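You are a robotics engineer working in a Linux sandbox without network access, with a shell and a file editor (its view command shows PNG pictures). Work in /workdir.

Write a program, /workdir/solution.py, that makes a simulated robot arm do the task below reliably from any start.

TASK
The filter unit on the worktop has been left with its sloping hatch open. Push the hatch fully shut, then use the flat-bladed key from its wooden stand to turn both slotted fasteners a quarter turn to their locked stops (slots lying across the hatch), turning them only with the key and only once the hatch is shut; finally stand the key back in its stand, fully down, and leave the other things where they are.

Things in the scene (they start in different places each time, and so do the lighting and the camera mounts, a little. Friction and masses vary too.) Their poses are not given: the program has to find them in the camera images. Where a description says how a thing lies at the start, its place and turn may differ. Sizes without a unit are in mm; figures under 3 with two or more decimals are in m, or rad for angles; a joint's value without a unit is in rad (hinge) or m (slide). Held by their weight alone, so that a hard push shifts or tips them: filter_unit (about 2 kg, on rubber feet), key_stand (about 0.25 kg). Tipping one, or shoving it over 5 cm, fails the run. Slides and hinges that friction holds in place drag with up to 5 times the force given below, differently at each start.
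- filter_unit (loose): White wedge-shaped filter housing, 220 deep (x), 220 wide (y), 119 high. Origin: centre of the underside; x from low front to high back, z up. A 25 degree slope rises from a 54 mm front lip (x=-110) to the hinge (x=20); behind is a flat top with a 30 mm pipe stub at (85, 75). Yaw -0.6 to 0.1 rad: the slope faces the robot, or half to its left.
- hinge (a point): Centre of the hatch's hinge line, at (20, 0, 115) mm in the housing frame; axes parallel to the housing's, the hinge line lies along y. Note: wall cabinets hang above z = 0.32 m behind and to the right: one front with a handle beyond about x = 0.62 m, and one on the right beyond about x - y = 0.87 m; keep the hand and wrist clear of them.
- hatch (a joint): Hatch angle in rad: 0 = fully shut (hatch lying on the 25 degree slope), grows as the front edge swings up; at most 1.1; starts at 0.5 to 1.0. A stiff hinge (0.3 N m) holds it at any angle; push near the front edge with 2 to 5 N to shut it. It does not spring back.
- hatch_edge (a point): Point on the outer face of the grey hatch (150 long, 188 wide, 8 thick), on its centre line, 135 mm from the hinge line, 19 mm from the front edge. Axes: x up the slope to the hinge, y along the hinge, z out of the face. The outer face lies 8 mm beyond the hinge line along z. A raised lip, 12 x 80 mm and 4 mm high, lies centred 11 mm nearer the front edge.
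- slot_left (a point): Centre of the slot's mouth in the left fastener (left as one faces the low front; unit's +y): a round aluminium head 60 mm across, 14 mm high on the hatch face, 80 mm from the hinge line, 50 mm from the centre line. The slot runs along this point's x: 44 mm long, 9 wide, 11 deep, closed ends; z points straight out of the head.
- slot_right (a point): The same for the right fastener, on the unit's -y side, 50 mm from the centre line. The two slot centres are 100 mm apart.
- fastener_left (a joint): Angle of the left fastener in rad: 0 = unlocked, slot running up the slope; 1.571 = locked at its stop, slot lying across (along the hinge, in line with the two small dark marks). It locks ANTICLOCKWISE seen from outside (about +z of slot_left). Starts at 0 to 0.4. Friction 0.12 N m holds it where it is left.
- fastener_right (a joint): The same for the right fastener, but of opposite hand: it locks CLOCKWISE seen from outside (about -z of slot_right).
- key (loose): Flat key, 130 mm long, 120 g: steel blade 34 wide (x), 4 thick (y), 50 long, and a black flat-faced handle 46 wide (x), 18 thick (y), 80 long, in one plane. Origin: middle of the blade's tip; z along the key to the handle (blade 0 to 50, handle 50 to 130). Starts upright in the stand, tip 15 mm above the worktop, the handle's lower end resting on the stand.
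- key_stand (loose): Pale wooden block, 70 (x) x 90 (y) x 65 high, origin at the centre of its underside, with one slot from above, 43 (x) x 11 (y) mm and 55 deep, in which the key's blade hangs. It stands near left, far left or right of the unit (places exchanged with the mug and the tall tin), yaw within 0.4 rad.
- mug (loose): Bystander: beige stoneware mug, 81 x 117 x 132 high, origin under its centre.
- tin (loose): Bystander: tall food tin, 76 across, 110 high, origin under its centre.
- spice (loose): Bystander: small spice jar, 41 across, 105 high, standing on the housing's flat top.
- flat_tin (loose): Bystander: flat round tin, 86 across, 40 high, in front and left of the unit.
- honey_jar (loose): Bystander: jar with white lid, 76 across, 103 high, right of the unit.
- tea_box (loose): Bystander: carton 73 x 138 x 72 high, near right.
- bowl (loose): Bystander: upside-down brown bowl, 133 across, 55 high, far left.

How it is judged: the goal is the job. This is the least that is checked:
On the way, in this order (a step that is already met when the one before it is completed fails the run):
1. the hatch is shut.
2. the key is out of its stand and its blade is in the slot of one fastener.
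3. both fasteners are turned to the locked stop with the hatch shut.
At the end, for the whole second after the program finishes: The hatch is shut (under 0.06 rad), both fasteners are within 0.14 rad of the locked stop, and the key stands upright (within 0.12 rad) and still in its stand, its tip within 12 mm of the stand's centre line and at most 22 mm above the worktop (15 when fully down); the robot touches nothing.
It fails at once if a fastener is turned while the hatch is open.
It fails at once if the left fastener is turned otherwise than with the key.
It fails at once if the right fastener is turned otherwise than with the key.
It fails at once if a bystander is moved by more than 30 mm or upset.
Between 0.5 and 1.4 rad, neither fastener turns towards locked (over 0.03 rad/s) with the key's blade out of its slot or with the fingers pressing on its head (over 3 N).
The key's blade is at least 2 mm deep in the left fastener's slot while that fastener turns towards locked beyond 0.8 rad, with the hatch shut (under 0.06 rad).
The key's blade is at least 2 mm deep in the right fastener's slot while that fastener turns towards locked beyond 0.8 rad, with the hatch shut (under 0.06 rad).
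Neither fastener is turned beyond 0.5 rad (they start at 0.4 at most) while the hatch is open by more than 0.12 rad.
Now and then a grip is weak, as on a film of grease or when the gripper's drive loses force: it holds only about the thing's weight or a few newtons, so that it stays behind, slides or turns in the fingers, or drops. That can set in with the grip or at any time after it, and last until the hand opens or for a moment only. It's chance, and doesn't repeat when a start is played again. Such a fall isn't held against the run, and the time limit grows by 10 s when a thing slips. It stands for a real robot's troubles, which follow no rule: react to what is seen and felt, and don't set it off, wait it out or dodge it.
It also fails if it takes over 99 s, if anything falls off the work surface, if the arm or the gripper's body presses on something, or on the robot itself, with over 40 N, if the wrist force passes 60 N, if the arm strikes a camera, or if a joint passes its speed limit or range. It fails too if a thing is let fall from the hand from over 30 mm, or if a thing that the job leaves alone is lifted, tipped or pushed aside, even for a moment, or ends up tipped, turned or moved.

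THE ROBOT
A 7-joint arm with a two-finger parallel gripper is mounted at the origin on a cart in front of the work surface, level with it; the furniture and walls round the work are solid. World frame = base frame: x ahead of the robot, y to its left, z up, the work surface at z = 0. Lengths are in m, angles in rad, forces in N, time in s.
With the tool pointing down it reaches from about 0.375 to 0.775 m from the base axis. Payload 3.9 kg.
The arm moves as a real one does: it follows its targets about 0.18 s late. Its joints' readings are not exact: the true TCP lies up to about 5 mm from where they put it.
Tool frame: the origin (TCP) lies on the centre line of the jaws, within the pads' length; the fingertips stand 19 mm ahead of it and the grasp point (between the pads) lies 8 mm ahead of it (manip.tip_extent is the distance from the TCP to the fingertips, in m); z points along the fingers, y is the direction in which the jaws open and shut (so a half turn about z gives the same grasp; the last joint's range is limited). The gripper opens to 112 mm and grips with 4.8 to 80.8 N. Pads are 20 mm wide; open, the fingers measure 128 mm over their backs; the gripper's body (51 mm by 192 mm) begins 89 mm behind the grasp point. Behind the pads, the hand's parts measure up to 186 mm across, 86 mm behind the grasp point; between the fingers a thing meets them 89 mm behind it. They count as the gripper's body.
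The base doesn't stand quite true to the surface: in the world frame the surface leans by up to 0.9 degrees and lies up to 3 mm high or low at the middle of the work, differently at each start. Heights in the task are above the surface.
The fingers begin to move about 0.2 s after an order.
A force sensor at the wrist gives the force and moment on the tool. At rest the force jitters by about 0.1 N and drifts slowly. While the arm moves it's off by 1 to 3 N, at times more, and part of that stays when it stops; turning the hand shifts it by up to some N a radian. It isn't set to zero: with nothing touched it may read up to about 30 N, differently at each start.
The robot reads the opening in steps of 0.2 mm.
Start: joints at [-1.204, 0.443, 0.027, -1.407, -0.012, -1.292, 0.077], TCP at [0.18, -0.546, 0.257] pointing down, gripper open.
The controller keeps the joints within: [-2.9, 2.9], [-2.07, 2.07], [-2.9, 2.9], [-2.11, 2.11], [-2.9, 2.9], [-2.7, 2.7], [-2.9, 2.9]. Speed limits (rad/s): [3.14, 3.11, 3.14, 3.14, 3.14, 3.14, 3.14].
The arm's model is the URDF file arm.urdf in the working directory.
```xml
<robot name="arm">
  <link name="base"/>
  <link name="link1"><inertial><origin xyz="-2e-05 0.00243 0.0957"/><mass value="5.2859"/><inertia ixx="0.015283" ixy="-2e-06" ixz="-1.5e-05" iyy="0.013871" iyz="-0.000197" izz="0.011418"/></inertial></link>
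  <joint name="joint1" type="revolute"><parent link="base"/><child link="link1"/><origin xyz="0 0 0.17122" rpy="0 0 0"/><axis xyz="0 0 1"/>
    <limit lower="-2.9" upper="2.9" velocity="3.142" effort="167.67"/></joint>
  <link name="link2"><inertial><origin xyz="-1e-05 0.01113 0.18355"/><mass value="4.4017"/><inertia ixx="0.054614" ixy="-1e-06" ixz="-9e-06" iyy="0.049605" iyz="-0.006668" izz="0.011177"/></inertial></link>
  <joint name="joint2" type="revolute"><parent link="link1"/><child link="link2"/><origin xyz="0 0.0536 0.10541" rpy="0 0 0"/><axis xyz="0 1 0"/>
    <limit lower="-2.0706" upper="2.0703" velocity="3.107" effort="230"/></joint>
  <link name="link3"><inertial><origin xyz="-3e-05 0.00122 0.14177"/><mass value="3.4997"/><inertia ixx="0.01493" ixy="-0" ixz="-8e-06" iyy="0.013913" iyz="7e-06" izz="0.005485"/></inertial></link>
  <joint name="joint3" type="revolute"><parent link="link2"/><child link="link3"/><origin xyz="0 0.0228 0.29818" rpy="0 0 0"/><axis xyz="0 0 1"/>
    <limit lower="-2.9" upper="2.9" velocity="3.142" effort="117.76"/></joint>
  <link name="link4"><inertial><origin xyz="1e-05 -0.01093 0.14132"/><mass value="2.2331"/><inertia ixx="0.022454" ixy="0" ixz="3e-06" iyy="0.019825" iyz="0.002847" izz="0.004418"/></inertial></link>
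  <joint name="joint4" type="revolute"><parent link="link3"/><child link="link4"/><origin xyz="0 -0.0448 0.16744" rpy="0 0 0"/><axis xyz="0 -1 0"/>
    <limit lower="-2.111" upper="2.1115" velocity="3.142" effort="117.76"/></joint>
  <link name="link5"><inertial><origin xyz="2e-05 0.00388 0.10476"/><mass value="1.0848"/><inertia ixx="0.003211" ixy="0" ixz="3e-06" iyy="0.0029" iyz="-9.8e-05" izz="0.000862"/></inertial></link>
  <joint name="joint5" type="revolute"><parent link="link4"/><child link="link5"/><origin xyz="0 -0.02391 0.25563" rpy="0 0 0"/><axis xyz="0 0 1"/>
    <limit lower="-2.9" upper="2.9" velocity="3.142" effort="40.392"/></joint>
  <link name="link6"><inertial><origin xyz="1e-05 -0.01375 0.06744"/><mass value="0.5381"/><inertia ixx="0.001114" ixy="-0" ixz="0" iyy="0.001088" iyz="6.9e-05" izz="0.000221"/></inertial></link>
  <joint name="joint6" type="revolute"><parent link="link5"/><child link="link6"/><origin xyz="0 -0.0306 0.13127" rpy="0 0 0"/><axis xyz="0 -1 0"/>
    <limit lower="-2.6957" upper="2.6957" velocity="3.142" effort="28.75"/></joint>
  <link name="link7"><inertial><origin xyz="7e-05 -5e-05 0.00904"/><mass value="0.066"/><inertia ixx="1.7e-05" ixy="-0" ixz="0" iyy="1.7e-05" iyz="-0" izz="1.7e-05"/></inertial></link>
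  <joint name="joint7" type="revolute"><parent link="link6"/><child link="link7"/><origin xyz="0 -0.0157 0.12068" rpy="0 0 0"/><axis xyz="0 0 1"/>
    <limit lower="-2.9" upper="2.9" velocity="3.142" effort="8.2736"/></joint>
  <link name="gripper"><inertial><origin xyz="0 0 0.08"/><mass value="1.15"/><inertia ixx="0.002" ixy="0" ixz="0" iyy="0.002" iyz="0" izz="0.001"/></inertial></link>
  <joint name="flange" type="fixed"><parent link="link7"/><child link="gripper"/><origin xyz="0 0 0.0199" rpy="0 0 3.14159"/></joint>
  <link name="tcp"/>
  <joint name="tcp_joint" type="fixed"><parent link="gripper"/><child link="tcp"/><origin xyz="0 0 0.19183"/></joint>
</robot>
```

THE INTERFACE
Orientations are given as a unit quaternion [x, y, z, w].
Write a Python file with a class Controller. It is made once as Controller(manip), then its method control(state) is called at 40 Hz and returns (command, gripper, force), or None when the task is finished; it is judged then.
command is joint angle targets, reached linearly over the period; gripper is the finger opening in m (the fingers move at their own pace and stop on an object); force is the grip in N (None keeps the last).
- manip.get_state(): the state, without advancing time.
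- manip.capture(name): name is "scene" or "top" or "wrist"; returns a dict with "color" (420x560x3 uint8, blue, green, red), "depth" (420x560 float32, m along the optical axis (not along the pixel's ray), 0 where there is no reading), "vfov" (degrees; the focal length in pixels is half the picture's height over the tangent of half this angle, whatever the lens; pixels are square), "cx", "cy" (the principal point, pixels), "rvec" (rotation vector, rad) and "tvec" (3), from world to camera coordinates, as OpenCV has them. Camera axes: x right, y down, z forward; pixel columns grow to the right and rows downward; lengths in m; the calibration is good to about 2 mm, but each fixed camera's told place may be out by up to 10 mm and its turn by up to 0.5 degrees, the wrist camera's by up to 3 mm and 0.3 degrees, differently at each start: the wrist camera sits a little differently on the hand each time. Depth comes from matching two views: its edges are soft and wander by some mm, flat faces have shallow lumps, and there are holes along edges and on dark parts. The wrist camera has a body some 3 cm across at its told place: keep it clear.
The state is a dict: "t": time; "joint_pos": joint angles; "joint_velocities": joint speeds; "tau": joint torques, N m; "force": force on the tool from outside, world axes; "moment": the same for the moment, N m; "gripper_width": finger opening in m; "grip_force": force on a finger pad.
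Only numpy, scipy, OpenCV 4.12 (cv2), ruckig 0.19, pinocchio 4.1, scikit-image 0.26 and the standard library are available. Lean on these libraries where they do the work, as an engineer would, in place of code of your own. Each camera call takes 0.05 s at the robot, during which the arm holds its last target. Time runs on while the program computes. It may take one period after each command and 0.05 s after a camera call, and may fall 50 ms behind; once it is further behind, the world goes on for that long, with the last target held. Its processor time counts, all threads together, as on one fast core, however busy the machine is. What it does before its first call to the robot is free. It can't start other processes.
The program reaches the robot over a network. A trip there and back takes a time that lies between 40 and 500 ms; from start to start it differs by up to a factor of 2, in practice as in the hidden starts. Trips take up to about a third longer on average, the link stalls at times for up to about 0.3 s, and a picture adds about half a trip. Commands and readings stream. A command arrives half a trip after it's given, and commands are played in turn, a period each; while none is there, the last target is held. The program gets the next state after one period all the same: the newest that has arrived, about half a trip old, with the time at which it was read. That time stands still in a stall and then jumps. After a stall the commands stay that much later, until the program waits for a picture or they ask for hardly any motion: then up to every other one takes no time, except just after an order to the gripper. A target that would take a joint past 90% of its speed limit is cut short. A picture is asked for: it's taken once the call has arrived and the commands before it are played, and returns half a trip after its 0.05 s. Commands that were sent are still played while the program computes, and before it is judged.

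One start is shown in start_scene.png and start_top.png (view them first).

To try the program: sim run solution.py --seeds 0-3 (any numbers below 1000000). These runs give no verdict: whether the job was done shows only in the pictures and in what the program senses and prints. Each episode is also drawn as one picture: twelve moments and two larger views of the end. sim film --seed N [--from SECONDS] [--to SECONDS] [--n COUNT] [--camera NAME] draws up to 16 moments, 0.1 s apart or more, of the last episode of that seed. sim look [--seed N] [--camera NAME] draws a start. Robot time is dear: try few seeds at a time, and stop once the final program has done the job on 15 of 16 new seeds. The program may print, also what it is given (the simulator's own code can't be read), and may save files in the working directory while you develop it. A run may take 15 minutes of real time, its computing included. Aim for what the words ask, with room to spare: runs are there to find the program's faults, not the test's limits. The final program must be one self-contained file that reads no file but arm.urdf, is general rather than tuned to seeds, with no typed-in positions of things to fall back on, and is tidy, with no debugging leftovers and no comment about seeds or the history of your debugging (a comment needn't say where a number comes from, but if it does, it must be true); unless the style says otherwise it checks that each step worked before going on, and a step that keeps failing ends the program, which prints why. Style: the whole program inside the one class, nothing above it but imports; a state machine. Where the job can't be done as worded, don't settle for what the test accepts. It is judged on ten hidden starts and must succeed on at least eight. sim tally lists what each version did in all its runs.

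View /workdir/start_scene.png

View /workdir/start_top.png

```bash
cd /workdir; ls -la; sim --help; sim run --help; sim look --help; sim film --help; nproc; python3 -c "import matplotlib; print(matplotlib.__version__)"
```

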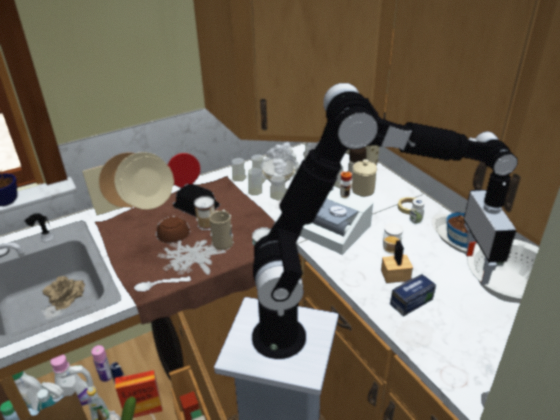

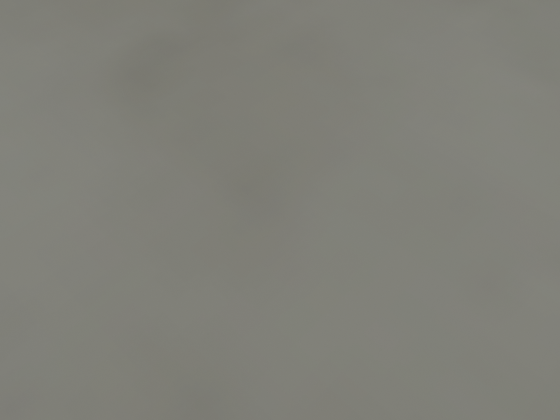

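```text
total 504
drwxr-xr-x  3 agent agent   4096 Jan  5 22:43 .
drwxr-xr-x 23 root  root    4096 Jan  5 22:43 ..
-rw-r--r--  1 agent agent   3468 Jan  1  1970 arm.urdf
drwxr-xr-x  2 agent agent   4096 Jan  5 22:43 pics
-rw-r--r--  1 agent agent 337028 Jan  1  1970 start_scene.png
-rw-r--r--  1 agent agent 155893 Jan  1  1970 start_top.png
usage: sim [-h] {run,look,film,tally} ...

positional arguments:
  {run,look,film,tally}

options:
  -h, --help            show this help message and exit
usage: sim run [-h] [--seeds SEEDS] [--film] program

positional arguments:
  program

options:
  -h, --help     show this help message and exit
  --seeds SEEDS
  --film
usage: sim look [-h] [--seed SEED] [--camera CAMERA]

options:
  -h, --help       show this help message and exit
  --seed SEED
  --camera CAMERA
usage: sim film [-h] [--seed SEED] [--from START] [--to STOP] [--n N]
                [--camera CAMERA]

options:
  -h, --help       show this help message and exit
  --seed SEED
  --from START
  --to STOP
  --n N
  --camera CAMERA
4
Traceback (most recent call last):
  File "<string>", line 1, in <module>
    import matplotlib; print(matplotlib.__version__)
    ^^^^^^^^^^^^^^^^^
ModuleNotFoundError: No module named 'matplotlib'
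```

```bash
cd /workdir; cat arm.urdf | head -5; ls pics; for s in 1 2 3; do sim look --seed $s; done; sim look --seed 1 --camera wrist; sim tally; python3 -c "import cv2,pinocchio,scipy,ruckig,skimage;print('ok')"; pip list 2>/dev/null
```

```text
<robot name="arm">
  <link name="base"/>
  <link name="link1"><inertial><origin xyz="-2e-05 0.00243 0.0957"/><mass value="5.2859"/><inertia ixx="0.015283" ixy="-2e-06" ixz="-1.5e-05" iyy="0.013871" iyz="-0.000197" izz="0.011418"/></inertial></link>
  <joint name="joint1" type="revolute"><parent link="base"/><child link="link1"/><origin xyz="0 0 0.17122" rpy="0 0 0"/><axis xyz="0 0 1"/>
    <limit lower="-2.9" upper="2.9" velocity="3.142" effort="167.67"/></joint>
picture: /workdir/pics/look_1.png
picture: /workdir/pics/look_2.png
picture: /workdir/pics/look_3.png
picture: /workdir/pics/look_4.png
no runs yet
ok
```

View /workdir/pics/look_1.png

View /workdir/pics/look_2.png

View /workdir/pics/look_3.png

View /workdir/pics/look_4.png

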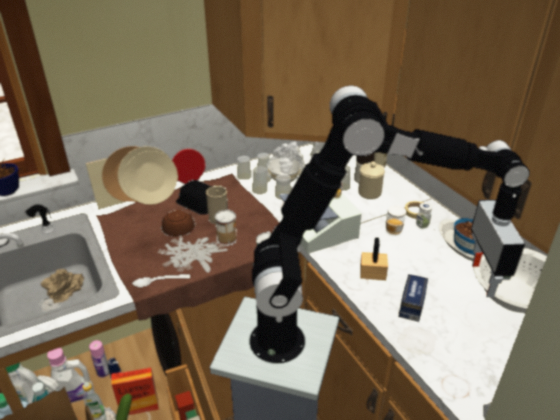

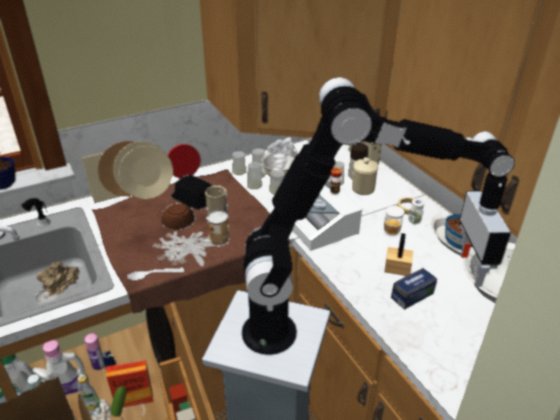

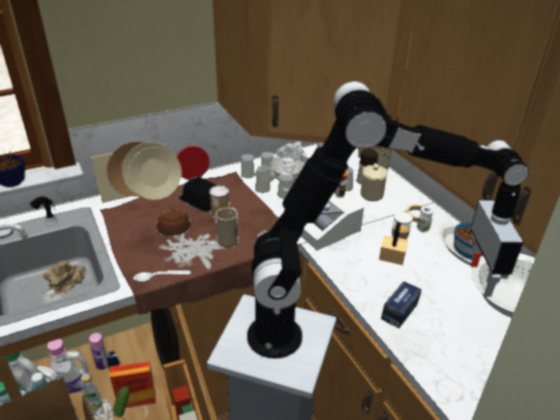

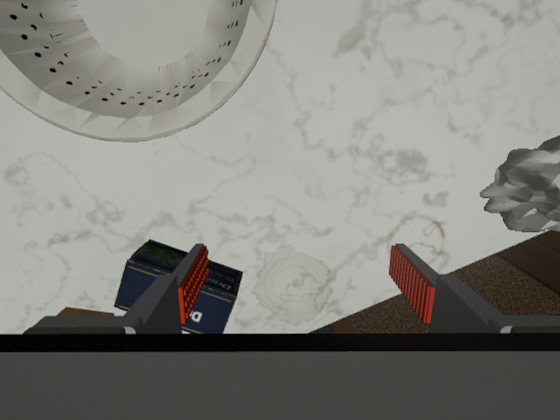

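```bash
cd /workdir; mkdir -p d; cat > probe0.py <<'E'
import numpy as np, pickle, time
class Controller:
    def __init__(s, m):
        s.m=m
        print([a for a in dir(m) if not a.startswith('_')], m.tip_extent)
        d={'state':m.get_state()}
        for n in ('scene','top','wrist'):
            d[n]=m.capture(n); print(n, m.get_state()['t'],{k:v for k,v in d[n].items() if k not in('color','depth')})
        print(d['state'])
        pickle.dump(d,open('d/p0_%d.pkl'%int(time.time()*1000),'wb'))
    def control(s,st): return None
E
sim run probe0.py --seeds 4; ls d; for s in 5 6 7 8 9 10 11 12; do sim look --seed $s; done; python3 -c "
import cv2,numpy as np,glob
ims=[cv2.resize(cv2.imread('pics/look_%d.png'%i)[120:330,130:470],None,fx=1.5,fy=1.5) for i in range(5,13)]
ims.append(ims[0]*0)
cv2.imwrite('m.png',np.vstack([np.hstack(ims[i:i+3]) for i in (0,3,6)]))"
```

```text
seed 4: ran (1.8 s)
  peaks (forces smoothed over 0.04 s; joint_speed as a share of its limit): {'wrist_N': 0.03, 'joint_speed': 0.0}
  printed:
    ['PlanningError', 'capture', 'get_state', 'tip_extent'] 0.019
    scene 0.1333 {'vfov': 43.04159700382564, 'cx': 278.1695987129071, 'cy': 211.3347340082047, 'rvec': array([ 1.85747773, -1.38294537,  0.69129086]), 'tvec': array([-0.01216314,  0.38339042,  1.64242054])}
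    top 0.3 {'vfov': 42.8010710549055, 'cx': 285.428143986944, 'cy': 212.46220567027785, 'rvec': array([ 1.80019182, -1.87667778,  0.62799532]), 'tvec': array([0.13349925, 0.43892131, 2.09782677])}
    wrist 0.4583 {'vfov': 64.62916183789832, 'cx': 279.1459457231128, 'cy': 208.90390051115708, 'rvec': array([-0.48533088,  3.03121426,  0.41872482]), 'tvec': array([0.014374  , 0.51870464, 0.59035075])}
    {'t': 0.0, 'joint_pos': array([-1.20410783,  0.4435283 ,  0.02748068, -1.40801984, -0.0120999 ,
           -1.2916004 ,  0.07698751]), 'joint_velocities': array([-0.00027541, -0.00035781, -0.00035313, -0.00058569,  0.00058966,
            0.00060367, -0.00013553]), 'tau': array([ 3.02567548e-01, -3.27351639e+01, -1.36606566e+00,  1.30230721e+01,
           -6.97603382e-01,  1.05244728e-02, -3.21055777e-03]), 'force': array([-17.98456774,  -1.49418575,  -5.44581398]), 'moment': array([-0.07606028,  0.49119042,  0.14344767]), 'grip_force': 0.0, 'gripper_width': 0.11213799999999999}
1 run
p0_1799214659332.pkl
picture: /workdir/pics/look_5.png
picture: /workdir/pics/look_6.png
picture: /workdir/pics/look_7.png
picture: /workdir/pics/look_8.png
picture: /workdir/pics/look_9.png
picture: /workdir/pics/look_10.png
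picture: /workdir/pics/look_11.png
picture: /workdir/pics/look_12.png
```

View /workdir/m.png

```bash
cd /workdir; cat > util.py <<'E'
import numpy as np, cv2, pickle, glob, pinocchio as pin
np.set_printoptions(precision=4,suppress=True,linewidth=160)
M=pin.buildModelFromUrdf('arm.urdf'); D=M.createData(); F=M.getFrameId('tcp')
def fk(q):
    pin.framesForwardKinematics(M,D,np.array(q,float)); return D.oMf[F].homogeneous.copy()
def camT(c):
    T=np.eye(4); T[:3,:3]=cv2.Rodrigues(c['rvec'])[0]; T[:3,3]=c['tvec']; return np.linalg.inv(T)
def cloud(c):
    f=210/np.tan(np.radians(c['vfov'])/2); v,u=np.mgrid[:420,:560]; z=c['depth']
    P=np.dstack([(u-c['cx'])/f*z,(v-c['cy'])/f*z,z]); T=camT(c)
    return P@T[:3,:3].T+T[:3,3]
def ortho(cs,res=0.0015,x0=-0.0,x1=1.0,y0=-0.75,y1=0.75,zmax=0.3,r=1):
    H=int((x1-x0)/res);W=int((y1-y0)/res); im=np.zeros((H,W,3),np.uint8); h=np.full((H,W),-0.05)
    P=np.vstack([cloud(c)[c['depth']>0] for c in cs]); C=np.vstack([c['color'][c['depth']>0] for c in cs])
    k=P[:,2]<zmax;P=P[k];C=C[k];o=np.argsort(P[:,2]);P=P[o];C=C[o]
    for a in range(r):
      for b in range(r):
        i=((x1-P[:,0])/res).astype(int)+a;j=((y1-P[:,1])/res).astype(int)+b;k=(i>=0)&(i<H)&(j>=0)&(j<W)
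        k[k]&=P[k,2]>h[i[k],j[k]]
        im[i[k],j[k]]=C[k];h[i[k],j[k]]=P[k,2]
    hm=cv2.applyColorMap(np.clip((h+0.02)/0.27*255,0,255).astype(np.uint8),cv2.COLORMAP_TURBO)
    for I in(im,hm):
        for x in np.arange(0,1.01,.1):
            i=int((x1-x)/res);cv2.line(I,(0,i),(8,i),(0,255,0));cv2.putText(I,'%.1f'%x,(10,i+4),0,.4,(0,255,0))
        for y in np.arange(-.7,.71,.1):
            j=int((y1-y)/res);cv2.line(I,(j,H),(j,H-8),(0,255,0));cv2.putText(I,'%.1f'%y,(j-12,H-10),0,.4,(0,255,0))
    return im,hm
E
python3 -c "
from util import *
d=pickle.load(open(glob.glob('d/p0*')[0],'rb'))
T=fk(d['state']['joint_pos']);print(T)
for n in('scene','top','wrist'): print(camT(d[n]), np.percentile(d[n]['depth'],[5,50,95]))
print(np.linalg.inv(T)@camT(d['wrist']))
a,b=ortho([d['scene']],res=.0018,r=3);cv2.imwrite('m2.png',np.vstack([a,b]))
w=d['wrist'];cv2.imwrite('m3.png',np.hstack([w['color'],cv2.applyColorMap(np.clip(w['depth']*500,0,255).astype(np.uint8),cv2.COLORMAP_TURBO)]))
print(w['depth'][w['depth']>0].min())
"
```

View /workdir/m2.png

View /workdir/m3.png

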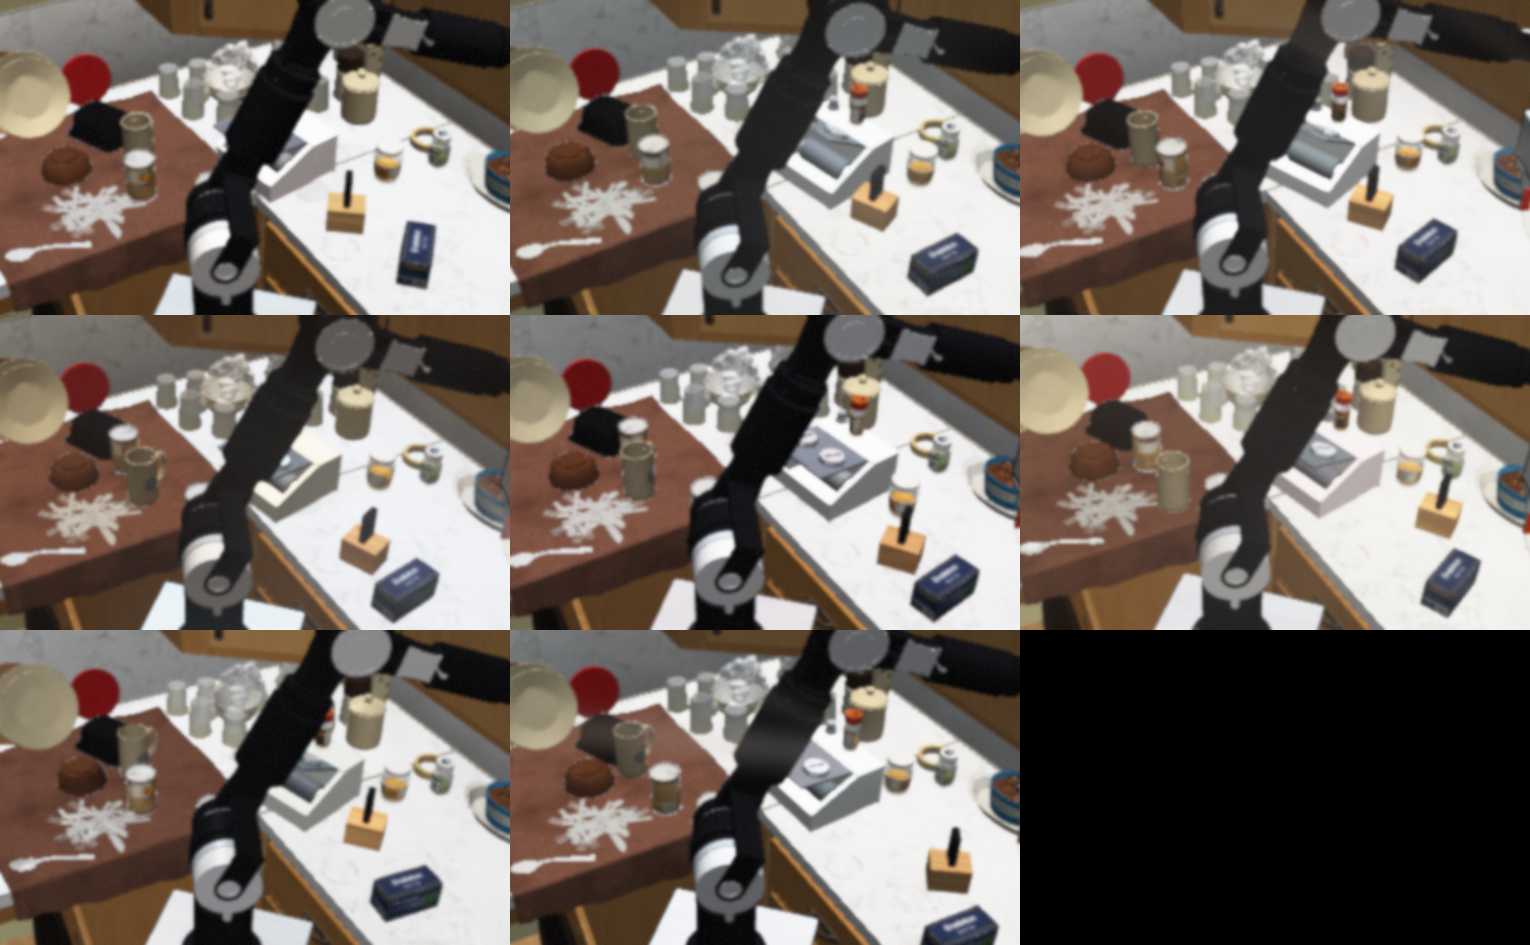

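```text
[[ 0.3126 -0.9499 -0.0004  0.1796]
 [-0.9499 -0.3126  0.0013 -0.5459]
 [-0.0014 -0.0001 -1.      0.2568]
 [ 0.      0.      0.      1.    ]]
[[ 0.2843 -0.5794  0.7638 -1.0289]
 [-0.9587 -0.176   0.2234 -0.3111]
 [ 0.005  -0.7958 -0.6055  1.2997]
 [ 0.      0.      0.      1.    ]] [0.     1.8083 2.3216]
[[-0.036  -0.7881  0.6145 -0.9383]
 [-0.9992  0.0384 -0.0092  0.1358]
 [-0.0164 -0.6143 -0.7889  1.9268]
 [ 0.      0.      0.      1.    ]] [0.4966 0.6375 0.8893]
[[-0.95   -0.3005 -0.0847  0.2195]
 [-0.3122  0.9144  0.2575 -0.6219]
 [ 0.0001  0.2711 -0.9625  0.4276]
 [ 0.      0.      0.      1.    ]] [0.0686 0.3875 0.4759]
[[-0.0003 -0.9629 -0.2698  0.0844]
 [ 1.     -0.0004  0.     -0.0142]
 [-0.0001 -0.2698  0.9629 -0.1709]
 [ 0.      0.      0.      1.    ]]
0.06409398
```

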